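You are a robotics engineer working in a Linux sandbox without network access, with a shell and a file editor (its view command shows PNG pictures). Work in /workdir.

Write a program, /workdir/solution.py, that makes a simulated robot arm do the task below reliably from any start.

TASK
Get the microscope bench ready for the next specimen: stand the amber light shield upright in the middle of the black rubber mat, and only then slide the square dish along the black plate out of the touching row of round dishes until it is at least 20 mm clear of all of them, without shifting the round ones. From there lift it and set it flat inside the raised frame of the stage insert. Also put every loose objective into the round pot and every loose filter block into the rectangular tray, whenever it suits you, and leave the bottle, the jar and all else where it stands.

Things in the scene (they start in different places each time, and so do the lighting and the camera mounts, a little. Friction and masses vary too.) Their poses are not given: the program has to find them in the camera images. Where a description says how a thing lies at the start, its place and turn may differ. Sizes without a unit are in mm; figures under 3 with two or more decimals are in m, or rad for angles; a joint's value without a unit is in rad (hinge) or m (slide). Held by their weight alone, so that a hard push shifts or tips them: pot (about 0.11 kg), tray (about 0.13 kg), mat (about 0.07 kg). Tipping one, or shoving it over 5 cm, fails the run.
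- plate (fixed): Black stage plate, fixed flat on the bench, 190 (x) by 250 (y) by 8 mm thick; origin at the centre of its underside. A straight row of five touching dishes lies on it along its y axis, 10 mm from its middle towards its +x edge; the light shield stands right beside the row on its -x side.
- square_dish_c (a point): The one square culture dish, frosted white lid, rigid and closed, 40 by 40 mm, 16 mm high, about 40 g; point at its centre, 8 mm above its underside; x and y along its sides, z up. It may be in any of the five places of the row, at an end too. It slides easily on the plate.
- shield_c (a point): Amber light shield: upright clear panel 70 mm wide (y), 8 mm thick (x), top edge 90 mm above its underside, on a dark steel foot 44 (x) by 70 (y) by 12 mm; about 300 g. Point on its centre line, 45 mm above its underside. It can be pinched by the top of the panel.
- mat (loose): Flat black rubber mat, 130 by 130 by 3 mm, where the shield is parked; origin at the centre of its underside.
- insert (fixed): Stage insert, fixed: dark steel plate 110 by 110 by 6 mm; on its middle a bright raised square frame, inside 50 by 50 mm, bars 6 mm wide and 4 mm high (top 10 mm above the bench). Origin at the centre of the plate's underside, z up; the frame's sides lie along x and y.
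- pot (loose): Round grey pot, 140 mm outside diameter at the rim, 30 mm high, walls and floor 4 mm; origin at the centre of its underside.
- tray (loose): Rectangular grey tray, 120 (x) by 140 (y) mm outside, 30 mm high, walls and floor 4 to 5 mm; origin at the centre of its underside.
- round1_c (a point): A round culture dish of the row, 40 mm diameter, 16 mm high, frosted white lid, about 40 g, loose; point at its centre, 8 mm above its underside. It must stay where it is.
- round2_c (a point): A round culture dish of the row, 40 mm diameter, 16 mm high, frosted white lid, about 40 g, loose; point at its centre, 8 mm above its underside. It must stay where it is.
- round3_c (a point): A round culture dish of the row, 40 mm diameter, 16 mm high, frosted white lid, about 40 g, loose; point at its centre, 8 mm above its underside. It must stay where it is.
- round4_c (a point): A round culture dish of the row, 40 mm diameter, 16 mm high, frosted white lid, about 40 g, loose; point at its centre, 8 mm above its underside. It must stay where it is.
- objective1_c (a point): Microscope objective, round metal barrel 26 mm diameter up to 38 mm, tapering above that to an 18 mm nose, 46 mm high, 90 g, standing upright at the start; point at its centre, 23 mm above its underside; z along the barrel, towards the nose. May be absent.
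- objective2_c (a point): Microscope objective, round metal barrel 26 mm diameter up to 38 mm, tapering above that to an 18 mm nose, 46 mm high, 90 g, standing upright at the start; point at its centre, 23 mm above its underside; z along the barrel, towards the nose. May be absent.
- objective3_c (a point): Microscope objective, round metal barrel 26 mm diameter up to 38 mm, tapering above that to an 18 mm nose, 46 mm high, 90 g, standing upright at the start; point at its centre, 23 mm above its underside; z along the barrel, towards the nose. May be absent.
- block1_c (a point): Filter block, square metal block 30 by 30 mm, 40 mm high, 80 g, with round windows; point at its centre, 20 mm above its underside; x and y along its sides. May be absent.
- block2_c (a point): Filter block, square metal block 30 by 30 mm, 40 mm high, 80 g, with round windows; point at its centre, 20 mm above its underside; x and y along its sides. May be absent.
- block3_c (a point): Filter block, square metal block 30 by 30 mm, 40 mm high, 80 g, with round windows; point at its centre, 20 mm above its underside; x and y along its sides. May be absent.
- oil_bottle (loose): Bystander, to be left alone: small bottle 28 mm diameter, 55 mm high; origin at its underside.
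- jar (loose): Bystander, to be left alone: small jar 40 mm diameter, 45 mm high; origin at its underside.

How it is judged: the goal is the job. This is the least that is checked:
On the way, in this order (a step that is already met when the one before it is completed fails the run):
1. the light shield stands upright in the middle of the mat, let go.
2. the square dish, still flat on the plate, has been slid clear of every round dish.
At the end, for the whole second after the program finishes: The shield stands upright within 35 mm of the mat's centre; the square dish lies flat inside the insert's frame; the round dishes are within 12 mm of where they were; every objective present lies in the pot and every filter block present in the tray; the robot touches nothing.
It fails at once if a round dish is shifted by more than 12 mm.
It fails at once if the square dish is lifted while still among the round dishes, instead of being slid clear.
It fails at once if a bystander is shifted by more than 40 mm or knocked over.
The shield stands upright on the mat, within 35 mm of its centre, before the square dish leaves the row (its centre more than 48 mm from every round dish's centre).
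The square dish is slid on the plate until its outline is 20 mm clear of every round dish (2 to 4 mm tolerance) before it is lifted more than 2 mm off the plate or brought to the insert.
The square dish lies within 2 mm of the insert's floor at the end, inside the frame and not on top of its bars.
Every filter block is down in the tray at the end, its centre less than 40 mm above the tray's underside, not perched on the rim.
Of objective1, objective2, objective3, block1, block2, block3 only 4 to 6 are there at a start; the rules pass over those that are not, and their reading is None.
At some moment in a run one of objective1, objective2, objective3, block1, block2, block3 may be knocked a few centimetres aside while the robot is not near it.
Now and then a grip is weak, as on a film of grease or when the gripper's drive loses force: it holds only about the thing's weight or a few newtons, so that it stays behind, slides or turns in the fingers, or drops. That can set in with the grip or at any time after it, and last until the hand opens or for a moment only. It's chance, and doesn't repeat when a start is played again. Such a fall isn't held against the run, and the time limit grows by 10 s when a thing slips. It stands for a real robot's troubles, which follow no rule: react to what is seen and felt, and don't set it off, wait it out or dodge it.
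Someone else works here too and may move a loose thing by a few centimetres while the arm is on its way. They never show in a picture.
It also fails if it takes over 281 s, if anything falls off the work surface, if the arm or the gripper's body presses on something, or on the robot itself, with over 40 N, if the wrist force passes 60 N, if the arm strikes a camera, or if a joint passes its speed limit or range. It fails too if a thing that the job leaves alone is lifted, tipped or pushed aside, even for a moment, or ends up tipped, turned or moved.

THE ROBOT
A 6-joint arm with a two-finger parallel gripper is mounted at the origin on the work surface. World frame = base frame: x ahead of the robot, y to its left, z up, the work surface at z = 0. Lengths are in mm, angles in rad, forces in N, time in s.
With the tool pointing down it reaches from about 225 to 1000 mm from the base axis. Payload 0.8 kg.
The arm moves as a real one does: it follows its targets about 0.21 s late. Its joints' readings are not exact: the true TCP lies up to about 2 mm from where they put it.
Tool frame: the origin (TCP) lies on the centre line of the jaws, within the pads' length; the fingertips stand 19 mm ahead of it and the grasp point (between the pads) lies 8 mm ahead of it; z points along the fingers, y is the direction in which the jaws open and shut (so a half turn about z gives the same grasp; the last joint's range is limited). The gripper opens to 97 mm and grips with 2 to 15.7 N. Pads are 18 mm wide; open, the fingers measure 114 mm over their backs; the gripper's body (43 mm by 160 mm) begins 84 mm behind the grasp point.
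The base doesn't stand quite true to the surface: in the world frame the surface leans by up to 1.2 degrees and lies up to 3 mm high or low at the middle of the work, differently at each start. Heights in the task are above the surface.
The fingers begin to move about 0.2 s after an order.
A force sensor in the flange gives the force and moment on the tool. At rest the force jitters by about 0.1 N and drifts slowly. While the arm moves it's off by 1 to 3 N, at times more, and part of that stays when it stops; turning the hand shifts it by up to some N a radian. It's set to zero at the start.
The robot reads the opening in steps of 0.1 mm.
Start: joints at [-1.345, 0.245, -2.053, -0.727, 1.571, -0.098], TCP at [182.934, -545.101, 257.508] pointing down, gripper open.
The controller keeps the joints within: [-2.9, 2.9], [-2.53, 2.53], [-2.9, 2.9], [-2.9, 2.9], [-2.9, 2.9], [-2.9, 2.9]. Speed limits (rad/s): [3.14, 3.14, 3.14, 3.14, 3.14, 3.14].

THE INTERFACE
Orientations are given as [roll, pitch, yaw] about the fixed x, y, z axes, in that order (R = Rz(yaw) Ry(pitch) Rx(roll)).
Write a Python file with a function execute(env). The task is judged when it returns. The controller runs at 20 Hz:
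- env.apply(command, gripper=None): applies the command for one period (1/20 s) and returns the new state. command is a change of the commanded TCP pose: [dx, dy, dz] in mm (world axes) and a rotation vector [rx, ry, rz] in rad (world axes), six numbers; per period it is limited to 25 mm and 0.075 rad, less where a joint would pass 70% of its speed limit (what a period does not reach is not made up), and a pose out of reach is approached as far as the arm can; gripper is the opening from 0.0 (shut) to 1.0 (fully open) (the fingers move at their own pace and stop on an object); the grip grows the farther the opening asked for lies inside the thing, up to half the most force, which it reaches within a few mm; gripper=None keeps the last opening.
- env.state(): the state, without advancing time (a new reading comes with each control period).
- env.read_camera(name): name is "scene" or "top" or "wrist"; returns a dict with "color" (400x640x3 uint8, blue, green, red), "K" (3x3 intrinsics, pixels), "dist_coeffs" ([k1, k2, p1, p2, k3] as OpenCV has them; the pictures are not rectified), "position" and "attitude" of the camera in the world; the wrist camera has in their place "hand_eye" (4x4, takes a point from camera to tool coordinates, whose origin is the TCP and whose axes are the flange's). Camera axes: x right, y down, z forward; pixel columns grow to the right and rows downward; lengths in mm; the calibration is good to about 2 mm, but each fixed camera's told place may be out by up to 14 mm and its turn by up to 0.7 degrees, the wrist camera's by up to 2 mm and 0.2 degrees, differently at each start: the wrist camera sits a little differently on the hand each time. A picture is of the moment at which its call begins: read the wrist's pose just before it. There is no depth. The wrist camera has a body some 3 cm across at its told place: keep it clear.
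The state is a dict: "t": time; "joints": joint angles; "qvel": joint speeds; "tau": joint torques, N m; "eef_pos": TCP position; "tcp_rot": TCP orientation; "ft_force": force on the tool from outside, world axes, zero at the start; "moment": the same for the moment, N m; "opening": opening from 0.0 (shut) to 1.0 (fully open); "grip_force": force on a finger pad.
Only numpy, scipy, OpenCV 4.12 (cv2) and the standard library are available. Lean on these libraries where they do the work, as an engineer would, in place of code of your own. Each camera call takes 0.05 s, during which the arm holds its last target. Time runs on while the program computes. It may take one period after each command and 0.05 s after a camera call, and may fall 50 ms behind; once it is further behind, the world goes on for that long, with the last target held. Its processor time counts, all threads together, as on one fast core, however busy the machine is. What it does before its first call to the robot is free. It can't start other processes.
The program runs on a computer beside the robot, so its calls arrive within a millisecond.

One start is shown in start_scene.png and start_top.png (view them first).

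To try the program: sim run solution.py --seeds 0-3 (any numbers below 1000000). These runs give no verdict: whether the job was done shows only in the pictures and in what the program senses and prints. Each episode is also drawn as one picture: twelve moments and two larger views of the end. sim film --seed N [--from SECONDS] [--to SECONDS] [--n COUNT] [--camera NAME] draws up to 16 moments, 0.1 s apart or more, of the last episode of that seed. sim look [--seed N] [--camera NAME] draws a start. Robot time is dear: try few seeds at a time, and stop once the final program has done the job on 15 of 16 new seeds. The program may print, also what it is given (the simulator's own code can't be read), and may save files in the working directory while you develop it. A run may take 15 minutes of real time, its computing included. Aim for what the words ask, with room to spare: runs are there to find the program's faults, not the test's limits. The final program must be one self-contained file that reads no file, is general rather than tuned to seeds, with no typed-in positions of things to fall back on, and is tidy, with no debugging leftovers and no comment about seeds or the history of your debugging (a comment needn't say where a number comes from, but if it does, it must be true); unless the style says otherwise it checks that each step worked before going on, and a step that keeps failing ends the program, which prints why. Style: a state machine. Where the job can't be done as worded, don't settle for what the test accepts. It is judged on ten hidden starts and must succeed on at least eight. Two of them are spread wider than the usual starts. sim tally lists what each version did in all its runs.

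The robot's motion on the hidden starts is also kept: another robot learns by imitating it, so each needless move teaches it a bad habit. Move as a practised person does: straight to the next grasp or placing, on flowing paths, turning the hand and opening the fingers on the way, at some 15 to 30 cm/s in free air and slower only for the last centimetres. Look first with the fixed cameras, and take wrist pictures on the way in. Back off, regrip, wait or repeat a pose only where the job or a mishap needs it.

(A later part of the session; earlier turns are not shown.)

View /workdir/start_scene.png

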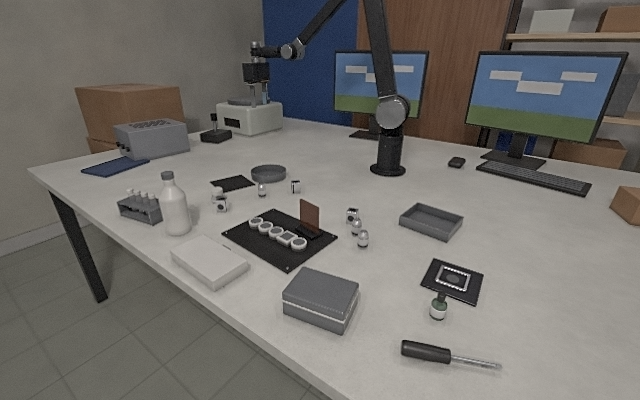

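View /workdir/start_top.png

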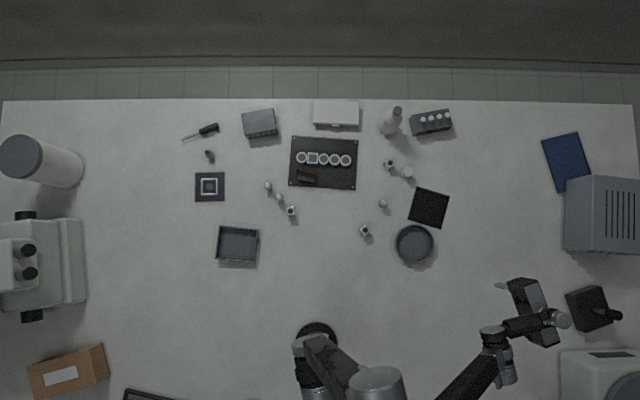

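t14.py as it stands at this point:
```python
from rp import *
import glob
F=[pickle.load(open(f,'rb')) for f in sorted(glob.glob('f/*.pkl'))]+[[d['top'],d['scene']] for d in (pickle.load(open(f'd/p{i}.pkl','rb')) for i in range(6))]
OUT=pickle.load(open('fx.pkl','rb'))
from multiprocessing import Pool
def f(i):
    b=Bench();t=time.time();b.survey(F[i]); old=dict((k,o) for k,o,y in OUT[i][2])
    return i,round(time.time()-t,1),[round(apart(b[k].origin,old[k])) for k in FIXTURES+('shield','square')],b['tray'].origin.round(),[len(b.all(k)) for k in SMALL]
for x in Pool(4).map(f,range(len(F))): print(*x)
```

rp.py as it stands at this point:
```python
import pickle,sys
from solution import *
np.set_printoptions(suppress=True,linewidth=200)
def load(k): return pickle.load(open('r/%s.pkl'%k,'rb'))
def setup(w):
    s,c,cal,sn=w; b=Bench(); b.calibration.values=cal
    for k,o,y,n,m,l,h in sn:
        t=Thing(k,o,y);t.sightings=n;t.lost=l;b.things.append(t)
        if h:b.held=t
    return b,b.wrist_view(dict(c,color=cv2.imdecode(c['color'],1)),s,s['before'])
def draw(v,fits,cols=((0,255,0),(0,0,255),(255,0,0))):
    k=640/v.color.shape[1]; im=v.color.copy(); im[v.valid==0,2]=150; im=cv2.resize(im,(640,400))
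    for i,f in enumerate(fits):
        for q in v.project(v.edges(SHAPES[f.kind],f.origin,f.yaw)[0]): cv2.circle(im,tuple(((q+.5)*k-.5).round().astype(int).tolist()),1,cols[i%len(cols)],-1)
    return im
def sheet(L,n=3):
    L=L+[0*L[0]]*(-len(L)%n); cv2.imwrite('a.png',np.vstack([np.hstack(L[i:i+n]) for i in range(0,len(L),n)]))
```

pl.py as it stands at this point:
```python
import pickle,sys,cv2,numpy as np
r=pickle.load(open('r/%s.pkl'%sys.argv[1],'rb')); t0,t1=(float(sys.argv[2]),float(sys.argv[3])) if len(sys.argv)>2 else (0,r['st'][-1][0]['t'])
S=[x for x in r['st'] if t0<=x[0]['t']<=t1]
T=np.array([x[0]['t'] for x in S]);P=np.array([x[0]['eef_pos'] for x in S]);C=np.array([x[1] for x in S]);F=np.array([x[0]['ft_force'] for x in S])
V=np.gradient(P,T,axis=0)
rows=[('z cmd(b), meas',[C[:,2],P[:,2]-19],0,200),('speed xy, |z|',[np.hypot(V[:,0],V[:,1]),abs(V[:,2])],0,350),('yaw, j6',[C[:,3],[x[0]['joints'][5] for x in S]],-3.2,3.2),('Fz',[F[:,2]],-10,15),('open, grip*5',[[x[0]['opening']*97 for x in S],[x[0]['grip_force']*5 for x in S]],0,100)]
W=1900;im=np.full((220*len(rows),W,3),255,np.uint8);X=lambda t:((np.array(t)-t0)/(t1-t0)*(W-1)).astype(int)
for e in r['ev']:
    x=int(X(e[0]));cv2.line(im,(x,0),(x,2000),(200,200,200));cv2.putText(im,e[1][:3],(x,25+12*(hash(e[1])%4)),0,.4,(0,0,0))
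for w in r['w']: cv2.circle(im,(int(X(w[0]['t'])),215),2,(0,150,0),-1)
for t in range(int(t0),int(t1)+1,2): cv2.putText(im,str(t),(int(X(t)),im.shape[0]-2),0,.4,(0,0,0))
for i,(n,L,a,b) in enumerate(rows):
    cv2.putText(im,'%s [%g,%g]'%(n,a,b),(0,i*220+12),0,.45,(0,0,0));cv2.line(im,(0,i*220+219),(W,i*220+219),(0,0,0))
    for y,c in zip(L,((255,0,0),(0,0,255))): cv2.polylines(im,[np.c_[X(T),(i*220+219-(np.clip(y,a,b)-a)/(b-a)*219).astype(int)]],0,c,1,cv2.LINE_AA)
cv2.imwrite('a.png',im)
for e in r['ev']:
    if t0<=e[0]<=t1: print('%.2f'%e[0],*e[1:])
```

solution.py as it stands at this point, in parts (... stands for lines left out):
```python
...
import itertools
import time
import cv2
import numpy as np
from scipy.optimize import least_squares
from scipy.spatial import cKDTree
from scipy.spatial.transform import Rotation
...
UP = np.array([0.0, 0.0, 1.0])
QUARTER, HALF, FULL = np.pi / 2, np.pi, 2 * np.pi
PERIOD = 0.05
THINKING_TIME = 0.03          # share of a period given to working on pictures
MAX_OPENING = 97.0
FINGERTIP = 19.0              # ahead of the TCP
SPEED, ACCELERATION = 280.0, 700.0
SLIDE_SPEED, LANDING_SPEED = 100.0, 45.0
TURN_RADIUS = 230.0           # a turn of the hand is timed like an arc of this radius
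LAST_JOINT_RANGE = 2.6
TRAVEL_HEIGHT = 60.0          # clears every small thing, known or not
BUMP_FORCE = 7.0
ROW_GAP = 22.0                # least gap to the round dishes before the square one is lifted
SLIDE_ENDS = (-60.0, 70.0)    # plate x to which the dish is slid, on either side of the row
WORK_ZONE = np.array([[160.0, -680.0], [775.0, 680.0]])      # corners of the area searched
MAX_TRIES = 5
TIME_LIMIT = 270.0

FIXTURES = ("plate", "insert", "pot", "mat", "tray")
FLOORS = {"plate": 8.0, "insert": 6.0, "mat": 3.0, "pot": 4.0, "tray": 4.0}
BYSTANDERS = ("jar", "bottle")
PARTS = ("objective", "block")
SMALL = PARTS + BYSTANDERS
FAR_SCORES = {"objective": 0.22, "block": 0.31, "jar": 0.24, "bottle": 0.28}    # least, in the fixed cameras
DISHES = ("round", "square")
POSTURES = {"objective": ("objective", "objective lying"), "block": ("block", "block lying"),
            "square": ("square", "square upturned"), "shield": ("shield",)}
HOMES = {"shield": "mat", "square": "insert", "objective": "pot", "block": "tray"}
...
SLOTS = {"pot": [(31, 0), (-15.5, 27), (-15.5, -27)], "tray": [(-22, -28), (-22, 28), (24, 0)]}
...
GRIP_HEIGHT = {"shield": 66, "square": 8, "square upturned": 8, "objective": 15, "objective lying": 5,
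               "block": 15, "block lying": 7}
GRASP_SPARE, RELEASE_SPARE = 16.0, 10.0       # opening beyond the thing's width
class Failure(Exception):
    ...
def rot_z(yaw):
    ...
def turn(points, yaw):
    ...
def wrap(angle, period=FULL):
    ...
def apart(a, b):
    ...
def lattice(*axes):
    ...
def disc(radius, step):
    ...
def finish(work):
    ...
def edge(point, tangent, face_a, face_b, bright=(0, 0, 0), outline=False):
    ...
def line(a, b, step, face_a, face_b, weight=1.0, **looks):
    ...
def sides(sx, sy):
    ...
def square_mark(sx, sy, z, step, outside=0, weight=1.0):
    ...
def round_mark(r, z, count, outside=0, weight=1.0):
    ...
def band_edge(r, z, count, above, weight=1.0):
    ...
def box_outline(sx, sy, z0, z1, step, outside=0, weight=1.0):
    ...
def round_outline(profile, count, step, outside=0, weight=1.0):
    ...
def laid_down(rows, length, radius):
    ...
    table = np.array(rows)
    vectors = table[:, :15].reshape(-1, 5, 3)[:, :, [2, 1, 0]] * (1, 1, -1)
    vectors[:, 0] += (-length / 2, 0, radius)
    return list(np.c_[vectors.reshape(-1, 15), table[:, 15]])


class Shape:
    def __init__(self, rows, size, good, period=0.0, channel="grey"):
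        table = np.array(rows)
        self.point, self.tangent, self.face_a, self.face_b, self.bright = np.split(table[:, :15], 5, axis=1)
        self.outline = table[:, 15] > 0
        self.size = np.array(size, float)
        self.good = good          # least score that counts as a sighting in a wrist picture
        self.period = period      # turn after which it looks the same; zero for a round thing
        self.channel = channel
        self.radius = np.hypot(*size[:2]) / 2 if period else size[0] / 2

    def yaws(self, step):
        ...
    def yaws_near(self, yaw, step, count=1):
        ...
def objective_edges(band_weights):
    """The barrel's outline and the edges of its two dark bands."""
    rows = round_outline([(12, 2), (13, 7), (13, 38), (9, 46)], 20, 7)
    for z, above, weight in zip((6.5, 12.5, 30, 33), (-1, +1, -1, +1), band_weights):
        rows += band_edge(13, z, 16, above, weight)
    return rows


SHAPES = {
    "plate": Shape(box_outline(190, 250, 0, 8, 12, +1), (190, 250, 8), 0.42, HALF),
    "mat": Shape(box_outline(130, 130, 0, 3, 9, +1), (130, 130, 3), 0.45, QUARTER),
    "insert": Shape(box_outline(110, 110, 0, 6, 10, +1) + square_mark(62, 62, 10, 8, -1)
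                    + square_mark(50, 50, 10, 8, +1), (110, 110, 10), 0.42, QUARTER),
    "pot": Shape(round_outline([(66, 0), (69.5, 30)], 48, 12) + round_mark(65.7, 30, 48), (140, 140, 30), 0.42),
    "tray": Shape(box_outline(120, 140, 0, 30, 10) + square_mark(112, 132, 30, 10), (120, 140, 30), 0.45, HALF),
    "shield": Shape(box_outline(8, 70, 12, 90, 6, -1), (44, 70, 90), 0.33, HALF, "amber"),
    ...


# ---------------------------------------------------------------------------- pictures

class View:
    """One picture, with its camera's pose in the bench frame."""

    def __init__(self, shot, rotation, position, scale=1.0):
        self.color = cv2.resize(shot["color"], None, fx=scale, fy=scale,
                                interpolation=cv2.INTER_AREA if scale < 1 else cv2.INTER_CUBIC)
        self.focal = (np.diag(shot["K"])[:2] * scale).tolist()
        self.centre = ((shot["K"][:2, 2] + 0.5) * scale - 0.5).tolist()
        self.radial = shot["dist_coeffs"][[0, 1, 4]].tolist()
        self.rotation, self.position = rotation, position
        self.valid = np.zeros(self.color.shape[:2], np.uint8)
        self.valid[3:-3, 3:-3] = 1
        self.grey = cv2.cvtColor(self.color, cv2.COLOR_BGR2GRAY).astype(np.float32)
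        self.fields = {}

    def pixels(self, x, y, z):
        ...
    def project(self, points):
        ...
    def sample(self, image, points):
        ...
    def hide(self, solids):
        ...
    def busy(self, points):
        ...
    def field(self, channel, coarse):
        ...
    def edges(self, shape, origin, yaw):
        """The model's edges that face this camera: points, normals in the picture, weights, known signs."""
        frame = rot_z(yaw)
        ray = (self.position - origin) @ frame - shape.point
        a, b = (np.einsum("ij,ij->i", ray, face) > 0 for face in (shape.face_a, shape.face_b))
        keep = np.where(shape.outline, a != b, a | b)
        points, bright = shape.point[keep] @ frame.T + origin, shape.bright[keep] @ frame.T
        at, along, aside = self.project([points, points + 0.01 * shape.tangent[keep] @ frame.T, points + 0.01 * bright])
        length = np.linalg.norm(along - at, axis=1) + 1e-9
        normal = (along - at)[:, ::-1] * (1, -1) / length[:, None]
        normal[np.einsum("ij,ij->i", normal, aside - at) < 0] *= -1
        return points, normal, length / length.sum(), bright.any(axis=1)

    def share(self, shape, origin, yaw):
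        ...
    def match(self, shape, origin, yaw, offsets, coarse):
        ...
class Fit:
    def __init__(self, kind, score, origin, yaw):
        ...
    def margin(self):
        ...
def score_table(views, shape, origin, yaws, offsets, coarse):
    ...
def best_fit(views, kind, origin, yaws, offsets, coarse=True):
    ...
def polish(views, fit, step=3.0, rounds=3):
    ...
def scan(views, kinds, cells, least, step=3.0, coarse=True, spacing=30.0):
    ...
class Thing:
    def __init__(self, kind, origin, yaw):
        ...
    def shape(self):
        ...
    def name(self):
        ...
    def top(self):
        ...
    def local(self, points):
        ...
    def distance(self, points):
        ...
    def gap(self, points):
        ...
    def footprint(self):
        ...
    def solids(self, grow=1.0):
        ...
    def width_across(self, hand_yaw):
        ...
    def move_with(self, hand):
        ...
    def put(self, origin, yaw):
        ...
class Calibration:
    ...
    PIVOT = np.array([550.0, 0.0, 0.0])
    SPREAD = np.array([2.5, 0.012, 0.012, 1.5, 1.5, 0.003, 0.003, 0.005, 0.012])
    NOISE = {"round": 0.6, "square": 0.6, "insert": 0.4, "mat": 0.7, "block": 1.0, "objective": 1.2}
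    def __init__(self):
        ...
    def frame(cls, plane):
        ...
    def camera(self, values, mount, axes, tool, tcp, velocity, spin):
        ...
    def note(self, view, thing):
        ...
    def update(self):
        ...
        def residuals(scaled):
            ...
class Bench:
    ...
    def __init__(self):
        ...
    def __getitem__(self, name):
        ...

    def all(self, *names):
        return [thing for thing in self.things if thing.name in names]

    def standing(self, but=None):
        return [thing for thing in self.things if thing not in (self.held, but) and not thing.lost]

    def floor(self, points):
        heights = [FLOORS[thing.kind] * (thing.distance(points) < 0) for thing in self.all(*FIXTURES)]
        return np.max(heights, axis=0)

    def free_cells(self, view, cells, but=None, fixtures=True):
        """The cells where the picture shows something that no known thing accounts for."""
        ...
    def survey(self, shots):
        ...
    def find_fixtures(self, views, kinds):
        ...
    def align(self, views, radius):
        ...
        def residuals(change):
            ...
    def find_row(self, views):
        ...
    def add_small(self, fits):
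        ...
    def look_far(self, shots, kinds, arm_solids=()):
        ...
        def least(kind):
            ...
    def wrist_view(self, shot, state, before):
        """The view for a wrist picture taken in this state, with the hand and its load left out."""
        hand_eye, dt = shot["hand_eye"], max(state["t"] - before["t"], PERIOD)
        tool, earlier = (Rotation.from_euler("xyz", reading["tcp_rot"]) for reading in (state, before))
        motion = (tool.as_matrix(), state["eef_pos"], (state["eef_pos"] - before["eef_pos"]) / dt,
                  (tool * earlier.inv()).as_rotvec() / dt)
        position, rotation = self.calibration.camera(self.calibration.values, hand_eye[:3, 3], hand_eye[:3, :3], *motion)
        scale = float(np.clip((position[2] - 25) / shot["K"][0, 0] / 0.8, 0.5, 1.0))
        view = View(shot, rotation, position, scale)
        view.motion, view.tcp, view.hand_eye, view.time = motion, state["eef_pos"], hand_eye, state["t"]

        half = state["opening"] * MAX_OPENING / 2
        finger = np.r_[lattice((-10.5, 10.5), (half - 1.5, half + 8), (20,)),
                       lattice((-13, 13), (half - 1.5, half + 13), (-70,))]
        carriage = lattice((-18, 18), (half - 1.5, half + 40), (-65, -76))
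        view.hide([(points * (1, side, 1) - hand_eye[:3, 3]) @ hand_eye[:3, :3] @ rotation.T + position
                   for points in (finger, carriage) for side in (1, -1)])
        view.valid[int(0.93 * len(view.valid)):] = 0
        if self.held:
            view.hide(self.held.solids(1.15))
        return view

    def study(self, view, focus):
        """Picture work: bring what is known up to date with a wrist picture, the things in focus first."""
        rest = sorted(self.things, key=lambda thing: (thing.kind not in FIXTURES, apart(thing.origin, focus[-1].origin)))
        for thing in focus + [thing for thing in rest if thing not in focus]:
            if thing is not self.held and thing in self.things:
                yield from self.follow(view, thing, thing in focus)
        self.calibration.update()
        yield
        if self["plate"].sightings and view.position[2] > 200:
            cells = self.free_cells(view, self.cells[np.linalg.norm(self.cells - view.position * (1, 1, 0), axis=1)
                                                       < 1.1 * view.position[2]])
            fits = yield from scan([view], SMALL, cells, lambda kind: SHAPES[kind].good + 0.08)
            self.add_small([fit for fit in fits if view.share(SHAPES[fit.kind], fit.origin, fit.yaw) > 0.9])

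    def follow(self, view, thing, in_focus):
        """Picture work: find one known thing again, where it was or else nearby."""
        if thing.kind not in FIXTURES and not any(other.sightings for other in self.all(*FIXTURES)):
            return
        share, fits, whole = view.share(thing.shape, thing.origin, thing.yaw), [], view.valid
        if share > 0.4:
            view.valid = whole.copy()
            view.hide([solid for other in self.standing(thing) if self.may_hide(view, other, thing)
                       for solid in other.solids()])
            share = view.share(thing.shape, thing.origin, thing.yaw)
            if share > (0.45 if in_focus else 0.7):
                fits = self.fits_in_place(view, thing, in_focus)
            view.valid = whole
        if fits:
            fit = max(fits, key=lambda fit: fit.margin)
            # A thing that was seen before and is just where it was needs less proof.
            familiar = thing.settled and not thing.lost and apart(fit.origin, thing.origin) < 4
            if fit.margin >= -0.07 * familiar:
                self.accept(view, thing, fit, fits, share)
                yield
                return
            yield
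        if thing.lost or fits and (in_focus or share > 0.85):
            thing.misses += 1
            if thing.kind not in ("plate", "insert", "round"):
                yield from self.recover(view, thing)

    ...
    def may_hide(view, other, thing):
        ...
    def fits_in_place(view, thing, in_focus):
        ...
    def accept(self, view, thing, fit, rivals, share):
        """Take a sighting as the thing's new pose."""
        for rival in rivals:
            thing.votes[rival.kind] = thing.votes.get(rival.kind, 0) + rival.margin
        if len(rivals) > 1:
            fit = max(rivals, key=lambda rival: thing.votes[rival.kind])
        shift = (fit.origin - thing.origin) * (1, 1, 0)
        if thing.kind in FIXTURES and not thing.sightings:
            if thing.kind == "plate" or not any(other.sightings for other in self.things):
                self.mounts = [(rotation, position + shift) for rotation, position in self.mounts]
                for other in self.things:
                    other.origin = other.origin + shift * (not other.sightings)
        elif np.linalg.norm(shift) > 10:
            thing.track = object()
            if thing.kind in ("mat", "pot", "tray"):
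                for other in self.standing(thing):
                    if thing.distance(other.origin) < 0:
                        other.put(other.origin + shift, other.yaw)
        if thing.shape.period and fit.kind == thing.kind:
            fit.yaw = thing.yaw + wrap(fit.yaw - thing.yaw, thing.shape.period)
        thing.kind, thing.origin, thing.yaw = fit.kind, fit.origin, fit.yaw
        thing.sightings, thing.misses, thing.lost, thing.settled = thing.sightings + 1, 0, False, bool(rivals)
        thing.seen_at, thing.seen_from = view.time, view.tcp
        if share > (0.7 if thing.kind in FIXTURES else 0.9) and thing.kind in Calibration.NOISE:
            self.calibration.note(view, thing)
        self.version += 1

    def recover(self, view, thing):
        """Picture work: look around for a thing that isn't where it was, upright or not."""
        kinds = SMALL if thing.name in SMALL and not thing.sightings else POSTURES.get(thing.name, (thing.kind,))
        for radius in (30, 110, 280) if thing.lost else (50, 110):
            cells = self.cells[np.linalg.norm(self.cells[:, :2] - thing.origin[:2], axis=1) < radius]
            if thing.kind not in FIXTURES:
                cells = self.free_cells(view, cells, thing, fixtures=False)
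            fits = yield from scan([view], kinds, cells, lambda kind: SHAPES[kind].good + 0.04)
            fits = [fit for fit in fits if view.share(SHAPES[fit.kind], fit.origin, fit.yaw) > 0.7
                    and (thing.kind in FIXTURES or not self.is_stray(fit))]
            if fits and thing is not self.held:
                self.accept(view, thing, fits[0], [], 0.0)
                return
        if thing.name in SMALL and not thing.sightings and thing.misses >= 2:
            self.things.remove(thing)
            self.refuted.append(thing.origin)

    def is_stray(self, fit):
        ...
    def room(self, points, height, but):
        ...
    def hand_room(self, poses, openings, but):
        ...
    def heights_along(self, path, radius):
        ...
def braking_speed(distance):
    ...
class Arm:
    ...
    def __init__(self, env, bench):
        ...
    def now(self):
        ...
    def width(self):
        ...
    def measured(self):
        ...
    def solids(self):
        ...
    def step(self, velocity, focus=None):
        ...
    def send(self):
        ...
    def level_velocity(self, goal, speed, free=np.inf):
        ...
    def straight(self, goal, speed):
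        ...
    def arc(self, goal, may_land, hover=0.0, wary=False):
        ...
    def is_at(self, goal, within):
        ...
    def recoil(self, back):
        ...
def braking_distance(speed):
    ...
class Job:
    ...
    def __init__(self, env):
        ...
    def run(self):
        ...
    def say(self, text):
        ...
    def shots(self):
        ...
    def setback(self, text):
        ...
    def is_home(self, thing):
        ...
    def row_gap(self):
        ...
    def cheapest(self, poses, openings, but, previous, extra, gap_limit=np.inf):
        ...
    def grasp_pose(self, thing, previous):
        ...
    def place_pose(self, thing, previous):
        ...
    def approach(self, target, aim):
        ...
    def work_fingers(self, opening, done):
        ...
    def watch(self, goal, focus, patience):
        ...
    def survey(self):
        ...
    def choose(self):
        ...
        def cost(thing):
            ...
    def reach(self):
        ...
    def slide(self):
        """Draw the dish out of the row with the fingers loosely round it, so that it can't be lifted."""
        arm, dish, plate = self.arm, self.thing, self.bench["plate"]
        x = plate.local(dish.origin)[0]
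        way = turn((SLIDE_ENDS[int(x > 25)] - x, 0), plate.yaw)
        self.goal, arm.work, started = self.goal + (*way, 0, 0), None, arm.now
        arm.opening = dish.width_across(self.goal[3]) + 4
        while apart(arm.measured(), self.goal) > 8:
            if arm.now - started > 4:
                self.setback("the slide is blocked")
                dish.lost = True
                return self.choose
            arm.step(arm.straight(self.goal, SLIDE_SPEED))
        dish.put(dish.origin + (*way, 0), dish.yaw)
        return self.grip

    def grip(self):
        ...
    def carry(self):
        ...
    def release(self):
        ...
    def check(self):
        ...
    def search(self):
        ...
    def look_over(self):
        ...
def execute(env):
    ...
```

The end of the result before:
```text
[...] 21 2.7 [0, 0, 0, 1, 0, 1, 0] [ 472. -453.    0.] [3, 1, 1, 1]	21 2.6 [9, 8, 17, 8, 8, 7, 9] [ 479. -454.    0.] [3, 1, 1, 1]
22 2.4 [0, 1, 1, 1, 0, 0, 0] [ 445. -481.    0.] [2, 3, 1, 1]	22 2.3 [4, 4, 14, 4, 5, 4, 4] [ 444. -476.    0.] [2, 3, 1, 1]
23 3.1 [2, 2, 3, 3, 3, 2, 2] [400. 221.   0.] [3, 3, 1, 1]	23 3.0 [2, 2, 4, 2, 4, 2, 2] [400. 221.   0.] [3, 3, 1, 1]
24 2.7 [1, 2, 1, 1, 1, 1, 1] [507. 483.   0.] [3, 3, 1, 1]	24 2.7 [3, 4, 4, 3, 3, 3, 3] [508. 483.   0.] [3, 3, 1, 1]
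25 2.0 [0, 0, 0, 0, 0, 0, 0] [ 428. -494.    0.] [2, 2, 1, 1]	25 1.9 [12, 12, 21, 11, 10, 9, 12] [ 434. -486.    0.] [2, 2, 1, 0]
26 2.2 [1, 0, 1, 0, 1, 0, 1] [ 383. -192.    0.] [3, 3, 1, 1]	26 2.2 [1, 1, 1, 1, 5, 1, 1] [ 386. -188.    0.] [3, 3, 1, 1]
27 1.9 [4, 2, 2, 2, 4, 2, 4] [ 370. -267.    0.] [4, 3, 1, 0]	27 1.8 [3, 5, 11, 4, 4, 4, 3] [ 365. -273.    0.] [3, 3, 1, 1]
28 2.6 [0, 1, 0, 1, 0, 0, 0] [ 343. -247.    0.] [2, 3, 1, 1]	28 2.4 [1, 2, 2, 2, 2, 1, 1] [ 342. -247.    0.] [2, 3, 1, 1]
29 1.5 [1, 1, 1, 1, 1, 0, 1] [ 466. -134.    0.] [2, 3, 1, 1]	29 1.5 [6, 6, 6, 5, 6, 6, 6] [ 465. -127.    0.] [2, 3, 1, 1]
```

```bash
cd /workdir && python3 - <<'E'
s=open('solution.py').read()
a='''    "pot": Shape(round_outline([(66, 0), (69.5, 30)], 48, 12) + round_mark(65.7, 30, 48), (140, 140, 30), 0.42),
    "tray": Shape(box_outline(120, 140, 0, 30, 10) + square_mark(112, 132, 30, 10), (120, 140, 30), 0.45, HALF),
'''
b='''    "pot": Shape(pot_edges(0, 1.0), (140, 140, 30), 0.42, afar=pot_edges(+1, 0.4)),
    "tray": Shape(tray_edges(0, 1.0), (120, 140, 30), 0.45, HALF, afar=tray_edges(+1, 0.4)),
'''
assert a in s; s=s.replace(a,b)
s=s.replace('''SHAPES = {
''','''def pot_edges(outside, rim_weight):
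    return round_outline([(66, 0), (69.5, 30)], 48, 12, outside) + round_mark(65.7, 30, 48, 0, rim_weight)


def tray_edges(outside, rim_weight):
    return box_outline(120, 140, 0, 30, 10, outside) + square_mark(112, 132, 30, 10, 0, rim_weight)


# From close by, the thin rim tells a container from its shadow; from afar only its dark outline shows.
SHAPES = {
''')
s=s.replace('''period=0.0, channel="grey"):''','''period=0.0, channel="grey", afar=None):''')
s=s.replace('''if period else size[0] / 2
''','''if period else size[0] / 2
        self.afar = Shape(afar, size, good, period, channel) if afar else self      # for the fixed cameras
''')
s=s.replace('''rotation, position, scale=1.0):
''','''rotation, position, scale=1.0, fixed=True):
''')
s=s.replace('''        self.rotation, self.position = rotation, position
        self.valid''','''        self.rotation, self.position, self.fixed = rotation, position, fixed
        self.valid''')
s=s.replace('''        frame = rot_z(yaw)
        ray =''','''        shape, frame = shape.afar if self.fixed else shape, rot_z(yaw)
        ray =''')
s=s.replace("View(shot, rotation, position, scale)","View(shot, rotation, position, scale, fixed=False)")
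open('solution.py','w').write(s)
E
python3 t14.py > o14_new.txt; paste o14_old.txt o14_new.txt | cut -c1-140 | head -30
cat > t19.py <<'E'
from rp import *
D=[]
for k in range(8):
    r=pickle.load(open('keep/%d.pkl'%k,'rb'))
    extra={0:[(672,152)],2:[(418,186)]}.get(k,[])
    for i,w in enumerate(r['w'][2:]):
        b,v=setup(w)
        T=[t for t in b.things if t.kind=='objective' and t.sightings>0 and t is not b.held]
        for t in T:
            if v.share(t.shape,t.origin,0)>.85:
                f=polish([v],best_fit([v],'objective',t.origin,[0],disc(12,3)))
                ang=np.degrees(np.arctan2(apart(v.position,t.origin),v.position[2]))
                D.append((k,i+2,*f.origin,f.score,ang,np.linalg.norm(v.motion[2]),v.position[2]))
D=np.array(D);np.save('D19.npy',D)
for a,c in((0,5),(5,10),(10,15),(15,20),(20,30),(30,60)):
    m=(D[:,6]>=a)&(D[:,6]<c); print(a,c,m.sum(),np.percentile(D[m,5],[5,25,50,90]).round(2) if m.any() else '')
L=[]
for d in D[np.argsort(D[:,5])][:40]:
    r=pickle.load(open('keep/%d.pkl'%d[0],'rb')); b,v=setup(r['w'][int(d[1])])
    c=v.project(d[2:5]+[0,0,23]); im=cv2.getRectSubPix(v.color,(60,60),tuple(c.tolist())); im=cv2.resize(im,(240,240),interpolation=cv2.INTER_CUBIC)
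    for q in v.project(v.edges(SHAPES['objective'],d[2:5],0)[0]): cv2.circle(im,tuple(((q-c+30)*4).round().astype(int).tolist()),1,(0,255,0),-1)
    cv2.putText(im,'%.2f a%d v%d'%tuple(d[5:8]),(3,15),0,.55,(0,255,255)); L.append(im)
sheet(L,8)
E
python3 t19.py
```

View /workdir/a.png

```text
0 2.3 [2, 2, 2, 3, 2, 2, 2] [573. 420.   0.] [3, 3, 1, 1]	0 2.5 [2, 3, 3, 3, 3, 3, 2] [573. 419.   0.] [3, 3, 1, 1]
1 2.3 [0, 0, 0, 0, 0, 0, 0] [484. 470.   0.] [3, 3, 1, 1]	1 2.3 [1, 1, 1, 1, 1, 1, 2] [483. 471.   0.] [3, 3, 1, 1]
2 2.7 [1, 0, 0, 0, 1, 0, 1] [ 381. -377.    0.] [1, 3, 1, 1]	2 2.5 [1, 0, 1, 0, 1, 0, 1] [ 381. -376.    0.] [1, 3, 1, 1]
3 2.1 [0, 1, 0, 0, 0, 1, 0] [323. 308.   0.] [1, 3, 1, 1]	3 2.2 [2, 3, 1, 2, 2, 2, 2] [321. 307.   0.] [1, 3, 1, 1]
4 2.3 [0, 1, 0, 0, 0, 0, 0] [425. 357.   0.] [3, 3, 1, 1]	4 2.4 [0, 1, 0, 0, 0, 0, 0] [425. 357.   0.] [3, 3, 1, 1]
5 2.3 [0, 1, 1, 0, 0, 0, 0] [290. 318.   0.] [2, 3, 1, 1]	5 2.3 [0, 1, 1, 1, 0, 0, 0] [290. 318.   0.] [2, 3, 1, 1]
6 2.9 [1, 1, 1, 1, 1, 1, 1] [499. 471.   0.] [2, 2, 0, 1]	6 2.9 [1, 1, 1, 1, 1, 1, 1] [498. 470.   0.] [2, 2, 0, 1]
7 2.4 [1, 1, 0, 1, 0, 1, 1] [493. 396.   0.] [3, 3, 1, 1]	7 2.6 [0, 0, 1, 1, 0, 0, 0] [493. 395.   0.] [3, 3, 1, 1]
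8 2.4 [1, 1, 3, 1, 1, 1, 1] [369. 297.   0.] [3, 2, 1, 0]	8 2.5 [1, 2, 1, 2, 1, 1, 1] [370. 297.   0.] [3, 2, 1, 0]
9 2.9 [0, 1, 1, 0, 1, 0, 0] [550. 439.   0.] [3, 3, 1, 1]	9 3.4 [0, 1, 1, 1, 1, 0, 0] [551. 439.   0.] [3, 3, 1, 1]
10 1.9 [3, 3, 3, 4, 3, 3, 3] [ 420. -454.    0.] [2, 2, 1, 1]	10 2.1 [4, 5, 5, 6, 5, 4, 4] [ 420. -457.    0.] [2, 2, 1, 1]
11 1.9 [0, 0, 1, 1, 0, 0, 0] [ 423. -466.    0.] [2, 2, 1, 1]	11 2.3 [0, 0, 0, 0, 0, 0, 0] [ 423. -466.    0.] [2, 2, 1, 1]
12 2.2 [3, 3, 3, 3, 3, 2, 3] [494. 316.   0.] [1, 3, 0, 1]	12 2.1 [3, 3, 3, 3, 2, 2, 3] [494. 317.   0.] [1, 3, 0, 1]
13 2.2 [0, 0, 1, 0, 1, 0, 0] [502. 392.   0.] [3, 3, 1, 1]	13 2.4 [0, 0, 1, 0, 1, 0, 0] [501. 392.   0.] [3, 3, 1, 1]
14 2.4 [1, 1, 1, 1, 1, 1, 1] [ 444. -464.    0.] [2, 2, 1, 1]	14 2.6 [1, 1, 1, 1, 1, 1, 1] [ 443. -464.    0.] [2, 2, 1, 1]
15 2.0 [0, 0, 0, 0, 0, 0, 0] [462. 141.   0.] [2, 3, 1, 1]	15 1.8 [0, 0, 0, 0, 0, 0, 0] [462. 142.   0.] [2, 3, 1, 1]
16 2.2 [1, 0, 0, 0, 0, 0, 1] [ 499. -473.    0.] [3, 3, 1, 1]	16 2.0 [1, 1, 0, 0, 0, 0, 1] [ 499. -474.    0.] [3, 3, 1, 1]
17 1.8 [1, 1, 3, 1, 3, 1, 1] [ 379. -215.    0.] [1, 3, 1, 1]	17 2.0 [1, 1, 3, 0, 2, 1, 1] [ 377. -215.    0.] [1, 3, 1, 1]
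18 2.5 [0, 0, 1, 0, 0, 0, 0] [425. 500.   0.] [3, 3, 1, 1]	18 2.2 [1, 1, 1, 1, 1, 1, 1] [425. 499.   0.] [3, 3, 1, 1]
19 2.8 [0, 0, 0, 1, 0, 0, 0] [301. 347.   0.] [3, 2, 1, 1]	19 2.9 [0, 0, 1, 1, 0, 0, 0] [301. 347.   0.] [3, 2, 1, 1]
20 3.1 [1, 0, 1, 1, 1, 0, 1] [ 317. -315.    0.] [3, 3, 0, 1]	20 2.7 [1, 1, 1, 1, 1, 1, 1] [ 317. -315.    0.] [3, 3, 0, 1]
21 2.7 [0, 0, 0, 1, 0, 1, 0] [ 472. -453.    0.] [3, 1, 1, 1]	21 2.4 [1, 1, 0, 1, 3, 1, 1] [ 473. -450.    0.] [3, 1, 1, 1]
22 2.4 [0, 1, 1, 1, 0, 0, 0] [ 445. -481.    0.] [2, 3, 1, 1]	22 2.3 [0, 1, 1, 1, 0, 0, 0] [ 445. -481.    0.] [2, 3, 1, 1]
23 3.1 [2, 2, 3, 3, 3, 2, 2] [400. 221.   0.] [3, 3, 1, 1]	23 3.1 [2, 2, 3, 3, 3, 3, 2] [400. 221.   0.] [3, 3, 1, 1]
24 2.7 [1, 2, 1, 1, 1, 1, 1] [507. 483.   0.] [3, 3, 1, 1]	24 2.9 [2, 2, 2, 2, 1, 1, 2] [507. 483.   0.] [3, 3, 1, 1]
25 2.0 [0, 0, 0, 0, 0, 0, 0] [ 428. -494.    0.] [2, 2, 1, 1]	25 1.7 [0, 0, 0, 0, 0, 1, 0] [ 427. -494.    0.] [2, 2, 1, 1]
26 2.2 [1, 0, 1, 0, 1, 0, 1] [ 383. -192.    0.] [3, 3, 1, 1]	26 2.5 [1, 1, 2, 1, 2, 1, 1] [ 383. -193.    0.] [3, 3, 1, 1]
27 1.9 [4, 2, 2, 2, 4, 2, 4] [ 370. -267.    0.] [4, 3, 1, 0]	27 2.0 [4, 2, 2, 2, 4, 2, 4] [ 370. -266.    0.] [4, 3, 1, 0]
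28 2.6 [0, 1, 0, 1, 0, 0, 0] [ 343. -247.    0.] [2, 3, 1, 1]	28 2.4 [0, 0, 0, 1, 0, 0, 0] [ 344. -248.    0.] [2, 3, 1, 1]
29 1.5 [1, 1, 1, 1, 1, 0, 1] [ 466. -134.    0.] [2, 3, 1, 1]	29 1.7 [1, 0, 1, 1, 1, 0, 1] [ 466. -134.    0.] [2, 3, 1, 1]
0 5 7 [0.3  0.38 0.42 0.46]
5 10 30 [0.18 0.27 0.33 0.4 ]
10 15 38 [0.26 0.3  0.37 0.43]
15 20 69 [0.27 0.34 0.42 0.48]
20 30 130 [0.27 0.38 0.47 0.55]
30 60 146 [0.31 0.42 0.5  0.57]
```

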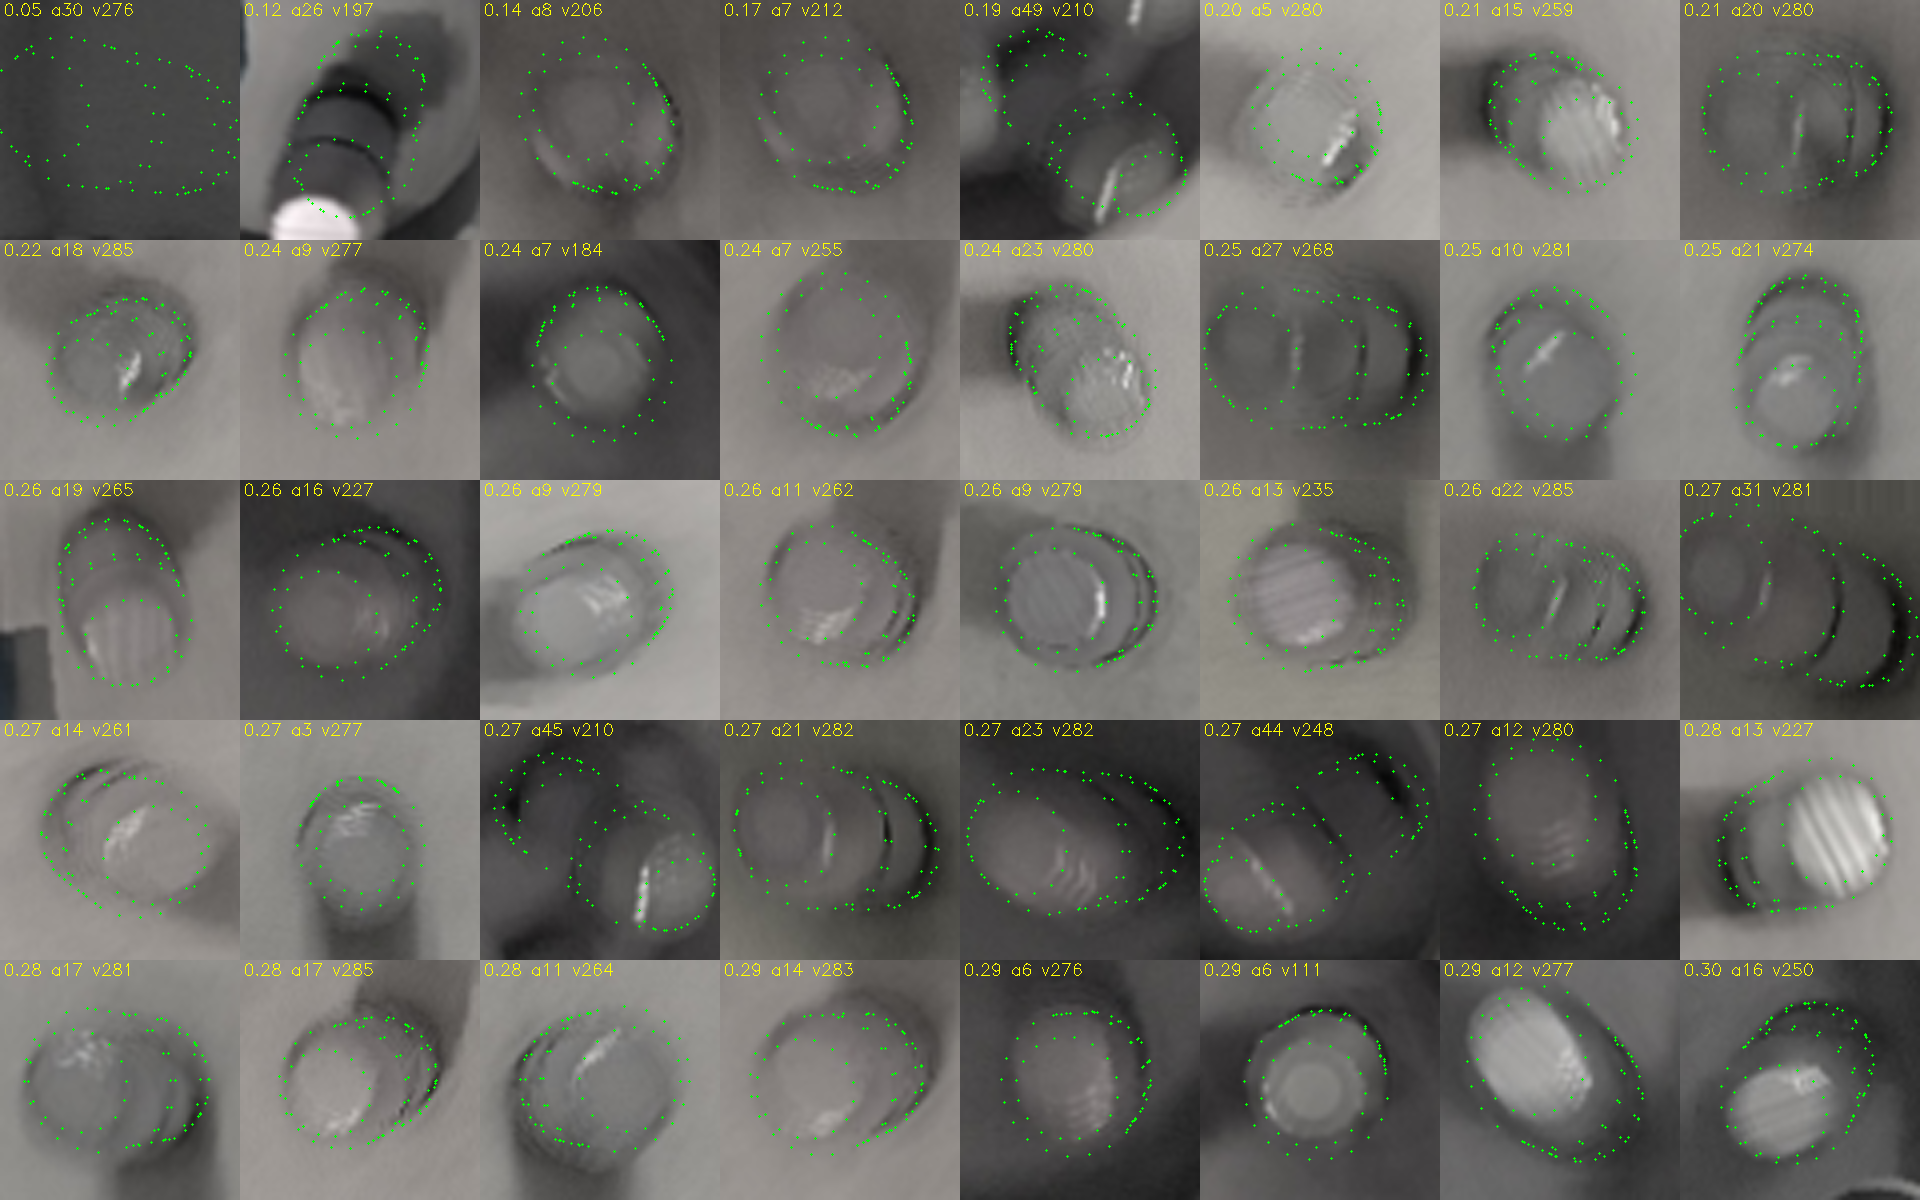

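```bash
cd /workdir && cat > t20.py <<'E'
from rp import *
for k,p in ((0,(672,152,0)),(2,(418,186,0))):
    r=pickle.load(open('keep/%d.pkl'%k,'rb')); p=np.array(p,float)
    for i,w in enumerate(r['w']):
        b,v=setup(w)
        if any(apart(t.origin,p)<25 for t in b.things) or v.share(SHAPES['objective'],p,0)<.9: continue
        f=polish([v],best_fit([v],'objective',p,[0],disc(18,3)))
        cells=b.free_cells(v,b.cells[np.linalg.norm(b.cells-v.position*(1,1,0),axis=1)<1.1*v.position[2]])
        t=time.process_time(); fits=finish(scan([v],SMALL,cells,lambda k:SHAPES[k].good+.08)); t=time.process_time()-t
        nxt=r['w'][i+1][0]['t']-w[0]['t'] if i+1<len(r['w']) else 9
        t2=time.process_time(); b,v=setup(w); n=len(b.things); finish(b.study(v,[b['pot']])); t2=time.process_time()-t2
        print(k,'%.1f z%d sc %.2f'%(w[0]['t'],v.position[2],f.score),len(cells),(np.linalg.norm(cells-f.origin,axis=1)<6).sum(),[(x.kind,round(x.score,2)) for x in fits],'%.2f %.2f gap %.2f'%(t,t2,nxt),len(b.things)-n)
E
python3 t20.py
```

```text
0 18.7 z232 sc 0.04 1553 0 [('objective', 0.43)] 0.05 0.03 gap 0.60 0
2 21.2 z210 sc 0.48 975 13 [('objective', 0.49)] 0.03 0.04 gap 0.90 0
2 22.1 z170 sc 0.54 775 13 [('objective', 0.54)] 0.03 0.03 gap 0.40 0
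2 22.5 z192 sc 0.50 918 13 [('objective', 0.51)] 0.03 0.04 gap 0.35 0
2 22.9 z236 sc 0.38 878 14 [] 0.03 0.03 gap 0.20 0
2 23.1 z246 sc 0.33 1036 12 [] 0.04 0.04 gap 0.40 0
2 26.0 z244 sc 0.24 973 13 [] 0.04 0.03 gap 0.25 0
2 26.3 z259 sc 0.36 946 14 [] 0.04 0.04 gap 0.25 0
2 26.5 z255 sc 0.52 1031 13 [('objective', 0.52)] 0.04 0.04 gap 0.35 0
2 26.9 z228 sc 0.53 1002 13 [('objective', 0.53)] 0.04 0.05 gap 0.35 0
2 27.2 z199 sc 0.55 859 13 [('objective', 0.55)] 0.03 0.04 gap 0.85 0
2 28.7 z226 sc 0.33 934 14 [] 0.04 0.06 gap 0.60 0
2 29.3 z244 sc 0.30 898 13 [] 0.04 0.03 gap 0.35 0
2 29.6 z244 sc 0.33 1613 13 [] 0.05 0.03 gap 0.25 0
2 29.9 z244 sc 0.42 1658 13 [('objective', 0.42)] 0.06 0.03 gap 0.20 0
2 33.0 z263 sc 0.37 1774 13 [] 0.06 0.04 gap 0.35 0
2 33.4 z264 sc 0.28 726 13 [] 0.03 0.08 gap 0.25 0
2 33.6 z267 sc 0.36 999 12 [] 0.04 0.05 gap 0.35 0
2 34.0 z265 sc 0.32 1017 12 [] 0.04 0.05 gap 0.40 0
2 34.4 z234 sc 0.52 1049 11 [('objective', 0.52)] 0.04 0.05 gap 1.10 0
2 36.1 z230 sc 0.32 1016 14 [] 0.03 0.06 gap 0.60 0
2 36.7 z245 sc 0.30 889 14 [] 0.03 0.04 gap 0.50 0
2 37.2 z249 sc 0.40 1749 12 [] 0.06 0.03 gap 0.35 0
2 41.8 z265 sc 0.30 1081 12 [] 0.04 0.06 gap 0.25 0
2 42.1 z265 sc 0.38 978 12 [] 0.04 0.04 gap 0.25 0
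2 42.3 z265 sc 0.45 1029 13 [('objective', 0.45)] 0.04 0.05 gap 0.40 0
```

```bash
cd /workdir && python3 - <<'E'
from rp import *
for k in range(8):
    r=pickle.load(open('keep/%d.pkl'%k,'rb')); print([(t[0],t[3]) for t in r['end'][:5]])
E
```

```text
[('plate', 0), ('insert', 6), ('mat', 21), ('pot', 13), ('tray', 12)]
[('plate', 4), ('insert', 16), ('mat', 7), ('pot', 34), ('tray', 17)]
[('plate', 0), ('insert', 16), ('mat', 12), ('pot', 8), ('tray', 16)]
[('plate', 3), ('insert', 14), ('mat', 4), ('pot', 30), ('tray', 18)]
[('plate', 10), ('insert', 6), ('mat', 12), ('pot', 21), ('tray', 20)]
[('plate', 8), ('insert', 10), ('mat', 13), ('pot', 19), ('tray', 26)]
[('plate', 3), ('insert', 24), ('mat', 5), ('pot', 21), ('tray', 16)]
[('plate', 7), ('insert', 24), ('mat', 10), ('pot', 20), ('tray', 20)]
```

```bash
cd /workdir && python3 - <<'E'
s=open('solution.py').read()
def rep(a,b):
    global s
    assert s.count(a)==1,(a,s.count(a)); s=s.replace(a,b)
rep('''        if self["plate"].sightings and view.position[2] > 200:
''','''        if self.anchored and view.position[2] > 200:
''')
rep('''        if thing.kind not in FIXTURES and not any(other.sightings for other in self.all(*FIXTURES)):
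            return
''','''        if thing.kind not in FIXTURES and not self.anchored:
            return
''')
rep('''            if thing.kind == "plate" or not any(other.sightings for other in self.things):''','''            if thing.kind == "plate" or not self.anchored:''')
rep('''    def floor(self, points):''','''    @property
    def anchored(self):
        """Whether the fixed cameras' map has been tied to the hand by a wrist picture."""
        return any(thing.sightings for thing in self.all(*FIXTURES))

    def floor(self, points):''')
rep('''                yield
                return
            yield
''','''                yield
                return
            yield
            if view.blurred and fit.margin > -0.14 and not thing.lost:
                return        # too poor a picture to say that it has gone
''')
rep('''        if thing.name in SMALL and not thing.sightings and thing.misses >= 2:
            self.things.remove(thing)
            self.refuted.append(thing.origin)
''','''        if thing.name in SMALL and not thing.sightings and thing.misses >= 2 and not view.blurred:
            self.things.remove(thing)
            self.refuted.append(thing.origin)
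''')
rep('''        view.motion, view.tcp, view.hand_eye, view.time = motion, state["eef_pos"], hand_eye, state["t"]
''','''        view.motion, view.tcp, view.hand_eye, view.time = motion, state["eef_pos"], hand_eye, state["t"]
        view.blurred = np.linalg.norm(motion[2]) + TURN_RADIUS * np.linalg.norm(motion[3]) > 120
''')
rep('''SLIDE_ENDS = (-60.0, 70.0)    # plate x to which the dish is slid, on either side of the row''','''SLIDE_ENDS = (-70.0, 60.0)    # how far from the row the dish is slid, on either side''')
rep('''        x = plate.local(dish.origin)[0]
        way = turn((SLIDE_ENDS[int(x > 25)] - x, 0), plate.yaw)
''','''        neighbour = min(self.bench.all("round"), key=lambda other: apart(other.origin, dish.origin))
        x = plate.local(dish.origin)[0] - plate.local(neighbour.origin)[0]
        way = turn((SLIDE_ENDS[int(x > 15)] - x, 0), plate.yaw)
''')
open('solution.py','w').write(s)
E
cat drop.py; python3 pl.py 0 28 38
```

View /workdir/a.png

```text

def TRICK(job,state):
    arm=job.arm
    if not hasattr(job,'done'):
        job.done=set(); send=arm.send
        def s2():
            h=job.bench.held
            if h and h.name!="shield" and h.name not in job.done and arm.now>job.t0+DROP_AFTER:
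                job.done.add(h.name); arm.opening=arm.width+8; job.t1=arm.now; print('DROP',h.kind,round(arm.now,1),arm.measured().round())
            if h and arm.opening>job.held_width and arm.now>getattr(job,'t1',-9)+.14 and arm.now<getattr(job,'t1',-9)+.3: arm.opening=max(job.held_width-10,0)
            send()
        arm.send=s2
    if state.__name__=='carry': job.t0=arm.now
DROP_AFTER=1.0
28.65 release block [ 4.539e+02 -4.894e+02  2.030e+01  4.000e-01] 30.1
28.95 check block [ 4.541e+02 -4.895e+02  1.940e+01  4.000e-01] 37.6
29.00 choose block [ 4.540e+02 -4.895e+02  1.920e+01  4.000e-01] 39.2
29.00 reach objective [ 4.540e+02 -4.895e+02  1.920e+01  4.000e-01] 39.2
31.10 grip objective [ 4.268e+02 -3.497e+02  1.730e+01  4.000e-01] 50.0
31.60 carry objective [ 4.268e+02 -3.498e+02  1.580e+01  4.000e-01] 25.8
36.05 release objective [324.1 337.   20.2   0.4] 25.8
36.35 check objective [324.6 337.5  19.2   0.4] 33.3
36.40 choose objective [324.6 337.5  19.2   0.4] 34.9
36.40 look_over objective [324.6 337.5  19.2   0.4] 34.9
```

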